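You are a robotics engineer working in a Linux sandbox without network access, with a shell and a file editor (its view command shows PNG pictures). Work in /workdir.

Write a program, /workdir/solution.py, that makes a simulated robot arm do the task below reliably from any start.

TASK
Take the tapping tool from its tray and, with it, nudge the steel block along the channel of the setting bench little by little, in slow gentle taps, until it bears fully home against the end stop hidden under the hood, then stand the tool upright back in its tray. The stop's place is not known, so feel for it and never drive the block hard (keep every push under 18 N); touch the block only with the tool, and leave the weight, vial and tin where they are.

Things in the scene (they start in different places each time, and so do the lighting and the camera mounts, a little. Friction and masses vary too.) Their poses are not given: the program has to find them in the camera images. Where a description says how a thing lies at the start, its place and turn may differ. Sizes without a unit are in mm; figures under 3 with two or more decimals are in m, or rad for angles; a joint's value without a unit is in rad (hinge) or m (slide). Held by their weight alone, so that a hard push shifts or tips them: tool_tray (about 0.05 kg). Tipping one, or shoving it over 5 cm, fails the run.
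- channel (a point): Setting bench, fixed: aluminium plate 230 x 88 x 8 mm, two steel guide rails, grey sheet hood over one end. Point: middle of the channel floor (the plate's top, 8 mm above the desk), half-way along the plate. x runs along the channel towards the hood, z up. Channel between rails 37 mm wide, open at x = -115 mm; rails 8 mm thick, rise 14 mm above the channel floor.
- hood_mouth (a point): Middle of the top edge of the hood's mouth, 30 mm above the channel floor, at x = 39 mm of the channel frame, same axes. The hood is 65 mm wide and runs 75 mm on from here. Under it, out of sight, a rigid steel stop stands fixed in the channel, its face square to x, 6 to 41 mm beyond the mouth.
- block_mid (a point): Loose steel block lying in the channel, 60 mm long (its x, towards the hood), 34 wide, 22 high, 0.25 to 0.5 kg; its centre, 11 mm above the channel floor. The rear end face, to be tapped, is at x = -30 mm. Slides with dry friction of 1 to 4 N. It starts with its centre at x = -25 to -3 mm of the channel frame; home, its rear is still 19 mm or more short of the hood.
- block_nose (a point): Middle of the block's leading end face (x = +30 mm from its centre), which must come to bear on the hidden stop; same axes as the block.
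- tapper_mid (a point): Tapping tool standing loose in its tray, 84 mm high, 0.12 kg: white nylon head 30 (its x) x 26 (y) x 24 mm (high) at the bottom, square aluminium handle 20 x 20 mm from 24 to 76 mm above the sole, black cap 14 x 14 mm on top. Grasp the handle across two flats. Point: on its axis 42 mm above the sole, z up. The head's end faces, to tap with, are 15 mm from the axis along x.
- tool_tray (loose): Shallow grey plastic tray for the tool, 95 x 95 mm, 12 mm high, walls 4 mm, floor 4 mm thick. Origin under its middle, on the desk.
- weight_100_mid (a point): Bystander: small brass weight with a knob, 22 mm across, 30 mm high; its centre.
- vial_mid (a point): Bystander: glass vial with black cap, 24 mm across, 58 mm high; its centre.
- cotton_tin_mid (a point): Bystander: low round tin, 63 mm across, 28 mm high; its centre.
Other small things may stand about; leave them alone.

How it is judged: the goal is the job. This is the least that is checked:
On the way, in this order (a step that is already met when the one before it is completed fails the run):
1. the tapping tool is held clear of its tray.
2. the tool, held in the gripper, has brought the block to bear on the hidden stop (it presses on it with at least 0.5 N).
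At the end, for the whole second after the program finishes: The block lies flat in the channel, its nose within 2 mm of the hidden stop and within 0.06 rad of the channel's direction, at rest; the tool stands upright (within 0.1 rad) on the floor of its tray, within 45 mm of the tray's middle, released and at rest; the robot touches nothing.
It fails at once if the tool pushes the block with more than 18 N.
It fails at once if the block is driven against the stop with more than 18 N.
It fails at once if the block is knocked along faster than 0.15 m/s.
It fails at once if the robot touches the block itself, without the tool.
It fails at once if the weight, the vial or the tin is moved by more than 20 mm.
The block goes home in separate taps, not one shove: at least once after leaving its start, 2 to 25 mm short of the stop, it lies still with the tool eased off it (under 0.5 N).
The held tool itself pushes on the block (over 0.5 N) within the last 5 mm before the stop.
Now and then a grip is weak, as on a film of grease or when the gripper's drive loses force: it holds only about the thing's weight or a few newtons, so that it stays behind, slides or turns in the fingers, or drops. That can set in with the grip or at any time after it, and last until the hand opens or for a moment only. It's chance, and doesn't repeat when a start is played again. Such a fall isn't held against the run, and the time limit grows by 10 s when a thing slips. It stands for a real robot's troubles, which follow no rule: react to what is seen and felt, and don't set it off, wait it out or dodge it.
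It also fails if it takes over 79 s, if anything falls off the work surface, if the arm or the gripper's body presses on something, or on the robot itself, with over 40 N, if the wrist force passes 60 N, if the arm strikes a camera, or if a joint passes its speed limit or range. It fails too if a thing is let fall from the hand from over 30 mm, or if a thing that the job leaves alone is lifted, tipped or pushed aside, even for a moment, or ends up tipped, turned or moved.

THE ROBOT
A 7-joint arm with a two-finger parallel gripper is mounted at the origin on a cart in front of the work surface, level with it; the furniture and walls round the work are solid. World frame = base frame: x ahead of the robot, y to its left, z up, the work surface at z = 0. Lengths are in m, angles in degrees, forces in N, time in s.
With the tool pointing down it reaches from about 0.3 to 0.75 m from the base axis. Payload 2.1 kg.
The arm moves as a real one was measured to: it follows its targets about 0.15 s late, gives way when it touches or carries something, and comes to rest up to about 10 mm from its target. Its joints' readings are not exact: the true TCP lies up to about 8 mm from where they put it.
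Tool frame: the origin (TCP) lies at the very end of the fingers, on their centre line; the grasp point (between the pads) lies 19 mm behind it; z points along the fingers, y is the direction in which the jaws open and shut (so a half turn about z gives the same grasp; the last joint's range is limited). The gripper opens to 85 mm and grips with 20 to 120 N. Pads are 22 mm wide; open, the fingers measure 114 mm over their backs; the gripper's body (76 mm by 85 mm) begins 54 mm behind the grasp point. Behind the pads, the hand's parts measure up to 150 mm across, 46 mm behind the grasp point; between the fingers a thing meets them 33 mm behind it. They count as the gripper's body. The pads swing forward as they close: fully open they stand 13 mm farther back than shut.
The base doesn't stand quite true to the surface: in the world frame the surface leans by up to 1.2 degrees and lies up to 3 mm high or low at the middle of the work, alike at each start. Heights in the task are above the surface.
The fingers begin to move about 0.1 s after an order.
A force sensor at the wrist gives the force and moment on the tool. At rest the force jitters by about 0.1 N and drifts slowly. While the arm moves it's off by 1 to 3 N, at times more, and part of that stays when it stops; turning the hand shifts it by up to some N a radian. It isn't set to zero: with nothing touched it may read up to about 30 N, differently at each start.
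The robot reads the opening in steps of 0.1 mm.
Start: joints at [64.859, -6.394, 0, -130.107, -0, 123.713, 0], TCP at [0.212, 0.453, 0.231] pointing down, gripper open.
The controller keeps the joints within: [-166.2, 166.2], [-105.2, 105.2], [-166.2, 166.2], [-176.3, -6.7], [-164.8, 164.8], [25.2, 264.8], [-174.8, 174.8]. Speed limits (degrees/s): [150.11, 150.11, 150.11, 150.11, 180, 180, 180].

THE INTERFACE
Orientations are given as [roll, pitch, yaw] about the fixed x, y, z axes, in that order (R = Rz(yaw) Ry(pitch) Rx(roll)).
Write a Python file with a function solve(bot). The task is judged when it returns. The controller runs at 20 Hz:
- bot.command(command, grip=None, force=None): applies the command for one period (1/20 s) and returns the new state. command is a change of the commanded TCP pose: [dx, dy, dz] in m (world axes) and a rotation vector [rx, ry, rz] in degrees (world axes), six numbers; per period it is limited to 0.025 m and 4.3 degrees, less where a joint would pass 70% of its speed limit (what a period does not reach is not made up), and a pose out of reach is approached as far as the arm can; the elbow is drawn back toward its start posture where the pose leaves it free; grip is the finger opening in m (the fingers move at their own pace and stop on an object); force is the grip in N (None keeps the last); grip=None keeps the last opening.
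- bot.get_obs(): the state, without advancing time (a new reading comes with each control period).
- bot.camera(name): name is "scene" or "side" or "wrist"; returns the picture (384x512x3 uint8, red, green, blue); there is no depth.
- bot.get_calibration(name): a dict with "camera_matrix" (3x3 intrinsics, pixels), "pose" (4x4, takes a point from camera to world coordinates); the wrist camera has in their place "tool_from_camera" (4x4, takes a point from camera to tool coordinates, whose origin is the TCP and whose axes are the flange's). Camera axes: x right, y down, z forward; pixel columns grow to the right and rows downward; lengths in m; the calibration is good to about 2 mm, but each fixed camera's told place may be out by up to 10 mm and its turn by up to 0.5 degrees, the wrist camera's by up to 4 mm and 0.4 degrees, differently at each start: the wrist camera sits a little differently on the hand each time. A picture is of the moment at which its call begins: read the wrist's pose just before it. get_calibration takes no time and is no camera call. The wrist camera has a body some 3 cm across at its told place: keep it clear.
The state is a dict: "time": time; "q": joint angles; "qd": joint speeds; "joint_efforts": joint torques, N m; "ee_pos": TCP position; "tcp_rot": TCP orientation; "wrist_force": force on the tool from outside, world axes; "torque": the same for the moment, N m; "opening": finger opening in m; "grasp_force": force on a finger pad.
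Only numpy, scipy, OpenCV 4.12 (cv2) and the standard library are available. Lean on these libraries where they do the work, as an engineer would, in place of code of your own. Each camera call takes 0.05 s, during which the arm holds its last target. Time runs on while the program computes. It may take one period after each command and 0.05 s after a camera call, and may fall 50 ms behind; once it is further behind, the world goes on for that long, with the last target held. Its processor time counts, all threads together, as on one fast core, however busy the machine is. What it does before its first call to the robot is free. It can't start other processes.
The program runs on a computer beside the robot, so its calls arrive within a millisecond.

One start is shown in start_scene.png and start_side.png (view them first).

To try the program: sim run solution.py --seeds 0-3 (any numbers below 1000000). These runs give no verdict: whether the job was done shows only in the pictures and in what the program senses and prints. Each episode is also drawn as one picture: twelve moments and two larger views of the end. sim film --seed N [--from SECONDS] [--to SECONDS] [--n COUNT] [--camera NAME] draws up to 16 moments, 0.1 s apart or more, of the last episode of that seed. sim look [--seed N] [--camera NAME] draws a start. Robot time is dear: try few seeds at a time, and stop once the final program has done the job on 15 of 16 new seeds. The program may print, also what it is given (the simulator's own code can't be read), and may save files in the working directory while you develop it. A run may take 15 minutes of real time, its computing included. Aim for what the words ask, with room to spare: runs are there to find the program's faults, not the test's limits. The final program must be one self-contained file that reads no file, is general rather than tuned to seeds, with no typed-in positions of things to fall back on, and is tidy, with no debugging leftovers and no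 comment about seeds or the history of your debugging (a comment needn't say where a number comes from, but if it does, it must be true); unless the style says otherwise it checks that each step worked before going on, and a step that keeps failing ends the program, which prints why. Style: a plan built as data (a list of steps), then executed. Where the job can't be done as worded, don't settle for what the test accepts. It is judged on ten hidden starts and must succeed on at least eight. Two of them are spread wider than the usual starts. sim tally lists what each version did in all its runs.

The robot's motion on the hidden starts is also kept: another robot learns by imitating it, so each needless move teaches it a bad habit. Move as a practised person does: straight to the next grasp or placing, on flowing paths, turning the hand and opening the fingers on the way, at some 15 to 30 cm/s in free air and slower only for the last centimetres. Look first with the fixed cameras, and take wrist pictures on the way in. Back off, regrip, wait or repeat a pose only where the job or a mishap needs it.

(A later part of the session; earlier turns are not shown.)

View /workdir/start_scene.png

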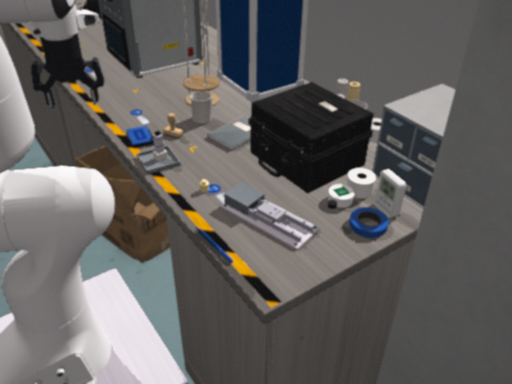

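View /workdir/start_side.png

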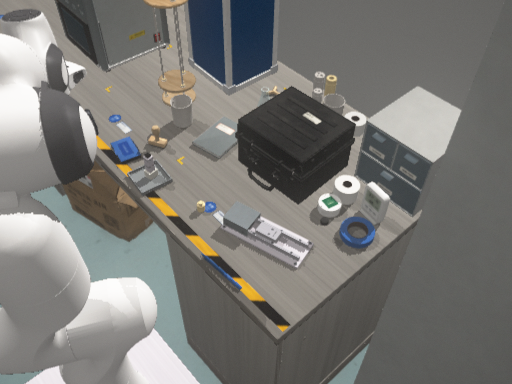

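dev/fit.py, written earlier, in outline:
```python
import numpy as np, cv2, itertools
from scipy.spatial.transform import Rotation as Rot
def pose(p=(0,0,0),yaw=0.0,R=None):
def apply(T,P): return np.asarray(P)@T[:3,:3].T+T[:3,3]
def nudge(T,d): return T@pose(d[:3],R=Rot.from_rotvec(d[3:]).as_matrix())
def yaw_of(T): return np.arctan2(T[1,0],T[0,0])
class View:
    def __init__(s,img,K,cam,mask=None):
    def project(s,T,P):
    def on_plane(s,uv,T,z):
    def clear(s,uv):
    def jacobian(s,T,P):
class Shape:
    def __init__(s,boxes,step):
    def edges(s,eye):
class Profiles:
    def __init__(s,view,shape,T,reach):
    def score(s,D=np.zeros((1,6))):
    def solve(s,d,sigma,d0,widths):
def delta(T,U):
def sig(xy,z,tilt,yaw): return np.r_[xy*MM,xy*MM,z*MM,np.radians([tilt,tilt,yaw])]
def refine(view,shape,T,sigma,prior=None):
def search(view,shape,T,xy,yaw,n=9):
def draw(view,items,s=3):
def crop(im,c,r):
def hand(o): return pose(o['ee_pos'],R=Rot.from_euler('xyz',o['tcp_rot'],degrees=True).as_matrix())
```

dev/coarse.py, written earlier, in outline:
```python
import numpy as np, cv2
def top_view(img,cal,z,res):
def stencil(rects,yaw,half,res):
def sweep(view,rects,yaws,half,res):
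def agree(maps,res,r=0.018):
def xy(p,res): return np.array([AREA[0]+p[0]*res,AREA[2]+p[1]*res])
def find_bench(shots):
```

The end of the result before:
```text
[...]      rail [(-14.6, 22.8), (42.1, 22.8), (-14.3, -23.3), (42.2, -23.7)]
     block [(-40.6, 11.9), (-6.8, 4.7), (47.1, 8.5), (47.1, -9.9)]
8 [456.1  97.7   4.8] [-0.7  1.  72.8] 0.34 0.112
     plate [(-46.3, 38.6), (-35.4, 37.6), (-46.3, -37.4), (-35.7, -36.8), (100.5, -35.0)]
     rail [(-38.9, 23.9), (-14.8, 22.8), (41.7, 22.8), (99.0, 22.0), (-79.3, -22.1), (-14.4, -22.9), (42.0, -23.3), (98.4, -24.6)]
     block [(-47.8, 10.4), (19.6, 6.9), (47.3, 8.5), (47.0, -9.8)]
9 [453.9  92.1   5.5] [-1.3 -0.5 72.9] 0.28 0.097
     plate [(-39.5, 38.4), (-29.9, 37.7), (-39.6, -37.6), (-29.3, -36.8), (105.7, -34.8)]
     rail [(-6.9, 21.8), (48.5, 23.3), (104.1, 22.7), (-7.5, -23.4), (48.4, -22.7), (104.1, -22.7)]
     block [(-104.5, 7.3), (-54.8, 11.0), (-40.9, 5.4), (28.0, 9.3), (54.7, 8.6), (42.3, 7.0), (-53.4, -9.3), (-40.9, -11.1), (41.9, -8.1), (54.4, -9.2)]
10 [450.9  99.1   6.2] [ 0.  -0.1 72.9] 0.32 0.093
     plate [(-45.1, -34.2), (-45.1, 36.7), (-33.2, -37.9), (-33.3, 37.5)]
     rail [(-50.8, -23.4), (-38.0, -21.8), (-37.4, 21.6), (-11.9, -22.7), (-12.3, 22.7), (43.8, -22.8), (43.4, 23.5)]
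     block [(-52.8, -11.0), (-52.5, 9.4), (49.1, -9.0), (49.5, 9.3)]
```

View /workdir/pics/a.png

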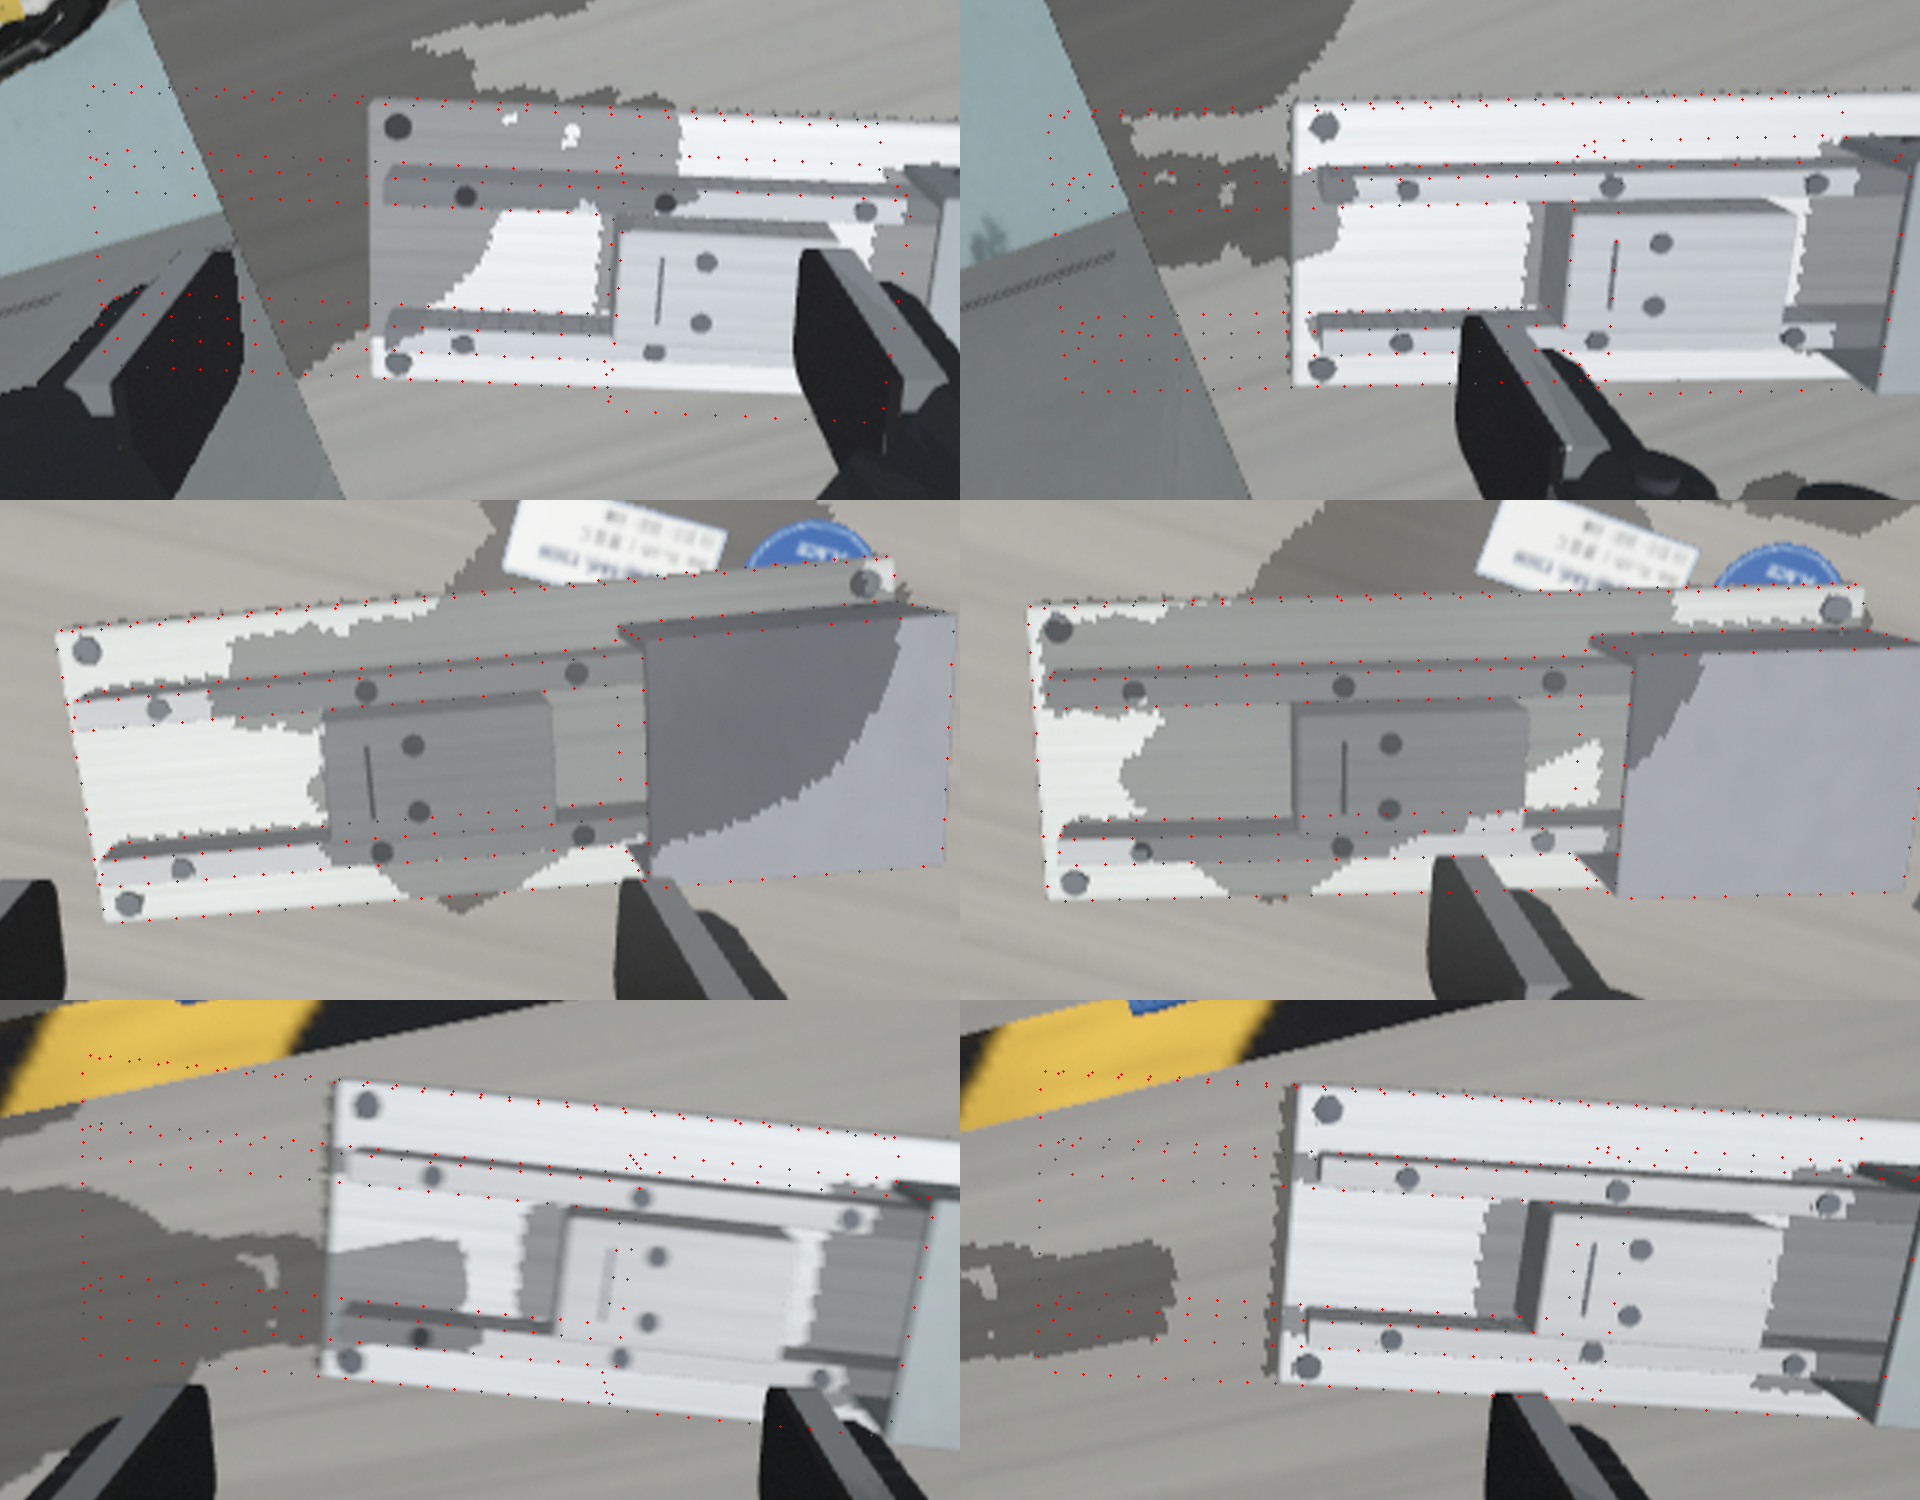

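```bash
cd /workdir; cat > dev/t2.py <<'E'
import sys; sys.path.insert(0,'dev')
from fit import *
from coarse import find_bench,find_tray
import glob,pickle,time
np.set_printoptions(precision=1,suppress=True,linewidth=200)
for f in sorted(glob.glob('data/cap*')):
    d=pickle.load(open(f,'rb')); sh=[(d[n],d[n+'_cal']) for n in('side','scene')]
    b=find_bench(sh)[0]; t=time.process_time()
    for flip in (pose(),pose([-.076,0,0],np.pi)):
        for (img,cal),c in zip(sh,b):
            v=View(img,cal['camera_matrix'],cal['pose']); T=pose([c[0],c[1],.008],c[2])@flip
            T=search(v,BENCH,T,14,6,9); T,s=refine(v,BENCH,T,sig(10,.1,.1,5))
            print(T[:2,3]*1e3,'%.1f %.2f'%(np.degrees(yaw_of(T)),s),end=' | ')
    print('%.2f'%(time.process_time()-t))
def find_cap(v,T):
    c=apply(T,[0,0,.084]); uv=v.project(np.eye(4),c); px=v.K[0,0]/apply(inv(v.cam),c)[2]
    s=px*.005; r=int(px*.04)
    w=cv2.getRectSubPix(v.grey,(2*r+1,2*r+1),tuple(uv)); g=cv2.GaussianBlur(w,(0,0),s*1.5)-cv2.GaussianBlur(w,(0,0),s*.8)
    p=cv2.minMaxLoc(g)[3]
    return uv+p-r
rows=[]
for f in sorted(glob.glob('data/ex_*')):
    d=pickle.load(open(f,'rb')); c=d['t']; r=[]
    for i in (1,2,3,4,5):
        v=wview(*d['pics'][i],d['cal']); t=time.process_time()
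        Y=search(v,TRAY,pose([c[0],c[1],0],c[2]),16,5,13); Y,sy=refine(v,TRAY,Y,sig(10,6,1,5))
        T=pose([c[4],c[5],Y[2,3]+.004]); p=v.on_plane(find_cap(v,T),T,.082)[0]; T=T@pose([p[0],p[1],0])
        S=[Profiles(v,TOOL,T@pose(yaw=a),4) for a in np.radians(np.arange(0,90,10))]
        D=np.zeros((25,6)); D[:,:2]=np.array(list(itertools.product(*[np.linspace(-1.5,1.5,5)*MM]*2)))
        a=np.radians(10*np.argmax([s.score(D).max() for s in S]))
        print(i,Y[:3,3]*1e3,'%.2f'%sy,end=' | '); best=[]
        for k in (0,1):
            U,s=refine(v,TOOL,T@pose(yaw=a+k*np.pi/2),sig(5,2,1,10)); best.append((s,U))
            print(U[:3,3]*1e3,Rot.from_matrix(U[:3,:3]).as_euler('xyz',degrees=True),'%.3f'%s,end=' | ')
        print('%.2f'%(time.process_time()-t))
        U=max(best,key=lambda x:x[0])[1]
        r.append(crop(draw(v,[(TRAY,Y),(TOOL,U)]),v.project(U,[0,0,.03])*3,(200,220)))
    rows.append(np.hstack(r))
cv2.imwrite('pics/a.png',np.vstack(rows)[...,::-1])
E
python3 dev/t2.py
```

View /workdir/pics/a.png

```text
[523.4 192.4] 107.4 0.39 | [528.4 202.7] 107.1 0.48 | [544.6 124. ] -73.0 0.25 | [547.1 141. ] -73.7 0.31 | 0.14
[489.9 -25.7] -109.8 0.32 | [498.2 -33.8] -110.4 0.38 | [510.   30.3] 70.2 0.49 | [522.3  31.5] 69.9 0.63 | 0.10
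[447.1  85.8] -106.6 0.34 | [440.1 103.9] -106.7 0.36 | [474.7 178. ] 73.5 0.61 | [461.4 175.1] 73.2 0.59 | 0.12
[515.2  12.5] 92.8 0.41 | [508.9  15.5] 92.9 0.46 | [518.8 -65.6] -87.4 0.30 | [512.2 -52.8] -87.5 0.32 | 0.15
[538.6 103.6] 84.3 0.52 | [534.4 106.5] 84.8 0.55 | [531.5  27.1] -95.2 0.34 | [528.   35.8] -95.3 0.34 | 0.13
[466.2 188.3] 82.4 0.56 | [465.9 182.2] 82.5 0.51 | [457.4 124.9] -98.1 0.36 | [456.7 115.4] -97.9 0.32 | 0.10
[459.1  67.4] -107.2 0.32 | [461.5  82.1] -106.9 0.36 | [481.4 140.1] 73.0 0.51 | [481.1 147.4] 73.1 0.58 | 0.12
[435.7 -36.4] -102.0 0.35 | [435.5 -37.6] -102.1 0.36 | [450.7  35.5] 78.8 0.52 | [449.7  29.1] 78.2 0.52 | 0.10
[501.  40.] 108.0 0.39 | [510.3  40.8] 107.6 0.50 | [523.7 -30.3] -72.0 0.27 | [529.6 -20.2] -72.6 0.36 | 0.09
[491.3  64. ] 75.5 0.53 | [502.5  59.7] 75.3 0.58 | [473.7  -3.8] -104.4 0.38 | [485.1  -8.2] -104.2 0.41 | 0.12
[478.9 164.5] 101.0 0.47 | [489.2 174.4] 101.2 0.53 | [493.2  93.4] -78.5 0.30 | [504.4  96. ] -79.4 0.31 | 0.13
[489.5  95.4] -102.8 0.29 | [470.3  87.2] -102.8 0.30 | [507.4 178.7] 78.4 0.50 | [486.9 163.5] 78.2 0.52 | 0.14
1 [483.6 391.    2.2] 0.36 | [496.1 398.3   6.6] [-0.3 -0.4  0.3] 0.454 | [494.9 399.4   6.8] [ 0.2 -0.6 90. ] 0.548 | 0.06
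2 [483.5 393.5  -2.3] 0.39 | [493.3 400.6   2.8] [-0.3 -0.3 87.8] 0.452 | [494.2 399.1   2.7] [  0.8   1.  177.8] 0.342 | 0.06
3 [484.6 393.1  -2.5] 0.43 | [491.7 399.2   2.5] [-1.1 -0.7 -2.3] 0.385 | [491.8 400.8   2.7] [-0.8  0.1 87. ] 0.545 | 0.07
4 [483.9 393.7  -2.2] 0.40 | [490.5 399.7   3.4] [-1.6 -0.5 -1.2] 0.392 | [490.6 401.    4.3] [-0.6  0.3 88.2] 0.511 | 0.06
5 [485.9 390.5  -2.1] 0.51 | [497.2 396.2   3.1] [-1.1 -0.8 -1.9] 0.428 | [495.2 398.2   3.9] [ 0.3 -0.2 87.9] 0.538 | 0.06
1 [497.6 409.5  -0.2] 0.41 | [504.5 404.6   4.3] [ 0.3  0.4 15.8] 0.711 | [503.1 405.    4.3] [  1.2  -0.8 108.2] 0.554 | 0.07
2 [496.9 411.6  -3.6] 0.52 | [531.7 426.4   0.2] [-0.1  0.1 10.4] 0.228 | [533.7 427.5   0.2] [-0.2  0.1 98.1] 0.189 | 0.06
3 [494.4 412.2  -3.3] 0.55 | [500.6 407.1   2.1] [-0.2 -0.6 16.5] 0.475 | [500.4 408.7   1.4] [ -0.6  -0.7 108.8] 0.442 | 0.07
4 [493.7 412.5  -2.2] 0.54 | [499.9 407.2   3.7] [-0.6 -0.3 17.1] 0.531 | [500.  409.3   2.7] [ -0.6  -0.4 108.5] 0.486 | 0.07
5 [495.2 405.8  -2.7] 0.48 | [500.2 401.5   3.4] [ 0.5  0.2 16.5] 0.555 | [499.  399.3   3.6] [  1.3   0.8 104.7] 0.422 | 0.07
1 [500.3 436.8  -5. ] 0.45 | [503.7 437.5   0.1] [-0.4  0.8 10.2] 0.562 | [503.2 438.7   0.3] [  0.8  -0.5 101.9] 0.584 | 0.07
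2 [497.1 438.   -6. ] 0.56 | [542.  480.9  -1.9] [-0.1 -0.  54.6] 0.123 | [541.2 480.9  -2. ] [ -0.   -0.  148.6] 0.110 | 0.06
3 [493.4 438.1  -5.1] 0.49 | [495.9 437.6  -1.7] [1.9 0.1 3.9] 0.407 | [496.8 438.3  -1.3] [-0.6 -2.3 92.7] 0.383 | 0.06
4 [493.1 438.4  -4.5] 0.53 | [495.8 438.2  -1. ] [1.9 0.1 4.1] 0.350 | [497.1 438.7  -0.8] [-0.7 -2.3 91.3] 0.354 | 0.06
5 [498.5 436.4  -3.1] 0.41 | [502.5 437.4   2.3] [ 1.3 -0.8 10.9] 0.433 | [501.3 436.1   2.8] [ 0.  -0.5 99.5] 0.504 | 0.06
```

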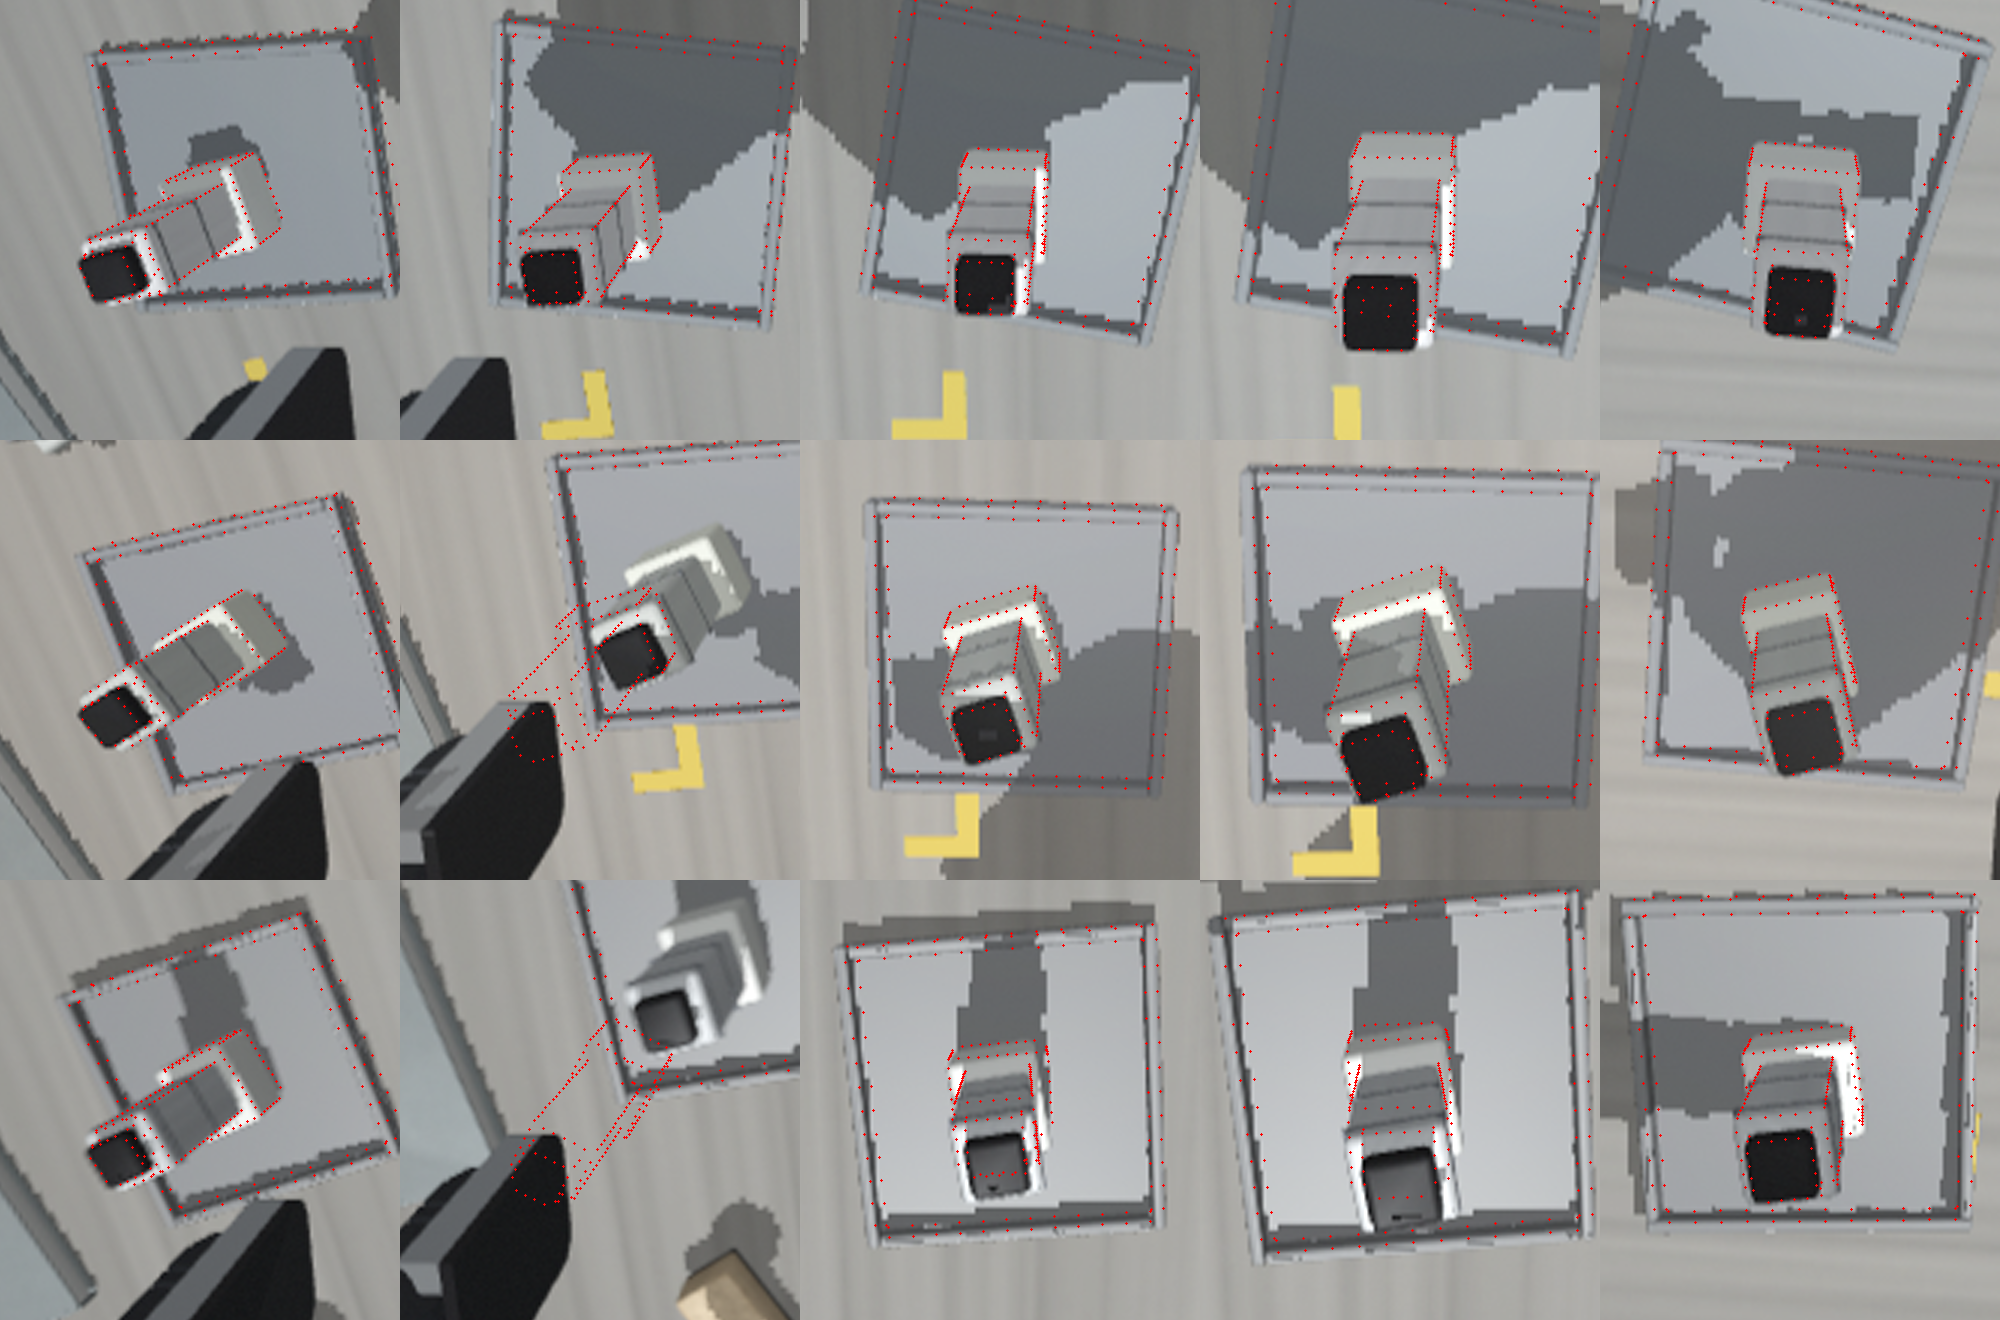

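```bash
cd /workdir; cat > dev/t3.py <<'E'
import sys; sys.path.insert(0,'dev')
from fit import *
import glob,pickle,time
np.set_printoptions(precision=1,suppress=True,linewidth=200)
PADS=Shape([(-11,11,42.7,49.5,-48,-13,.3,1,1),(-11,11,-49.5,-42.7,-48,-13,.3,1,1)],2)
r=[];A=[]
for f in sorted(glob.glob('data/cap*')):
    d=pickle.load(open(f,'rb')); c=d['wrist_cal']
    v=View(d['wrist'],c['camera_matrix'],c['tool_from_camera'])
    T=search(v,PADS,pose(),4,0.1,9); T,s=refine(v,PADS,T,sig(3,3,.01,.2));T,s=refine(v,PADS,T,sig(3,3,.01,.2))
    print(T[:3,3]*1e3,np.degrees(yaw_of(T)).round(2),s.round(2),d['obs']['opening']); A.append(T[:3,3]*1e3)
    im=draw(v,[(PADS,T)],4); r.append(np.hstack([im[940:1340,280:680],im[940:1340,1280:1680]]))
print(np.mean(A,0),np.std(A,0))
cv2.imwrite('pics/a.png',(255*(np.vstack([np.hstack(r[i:i+2]) for i in (0,2,4)])/255)**.6)[...,::-1])
E
python3 dev/t3.py
```

View /workdir/pics/a.png

```text
[ 1.7  2.3 -3. ] -0.07 0.26 0.085386
[ 2.1 -1.7 -2.9] -0.03 0.28 0.085386
[ 3.2 -0.9 -2.1] 0.18 0.25 0.085386
[3.5 2.1 3.3] -0.08 0.24 0.085386
[ 3.9 -3.6  1.9] -0.06 0.22 0.085386
[-2.8 -1.3 -0.8] 0.02 0.26 0.085386
[-0.7 -0.5  0.9] 0.1 0.26 0.085386
[-0.1  0.7 -2.6] -0.03 0.29 0.085386
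[-0.4 -2.  -2.1] -0.05 0.31 0.085386
[ 2.4  2.1 -0.3] -0.04 0.26 0.085386
[ 0.9  1.  -2.9] 0.11 0.28 0.085386
[ 3.2 -1.5 -0.8] 0.16 0.28 0.085386
[ 1.4 -0.3 -0.9] [2.  1.8 2. ]
[ WARN:0@1.026] global loadsave.cpp:1063 imwrite_ Unsupported depth image for selected encoder is fallbacked to CV_8U.
```

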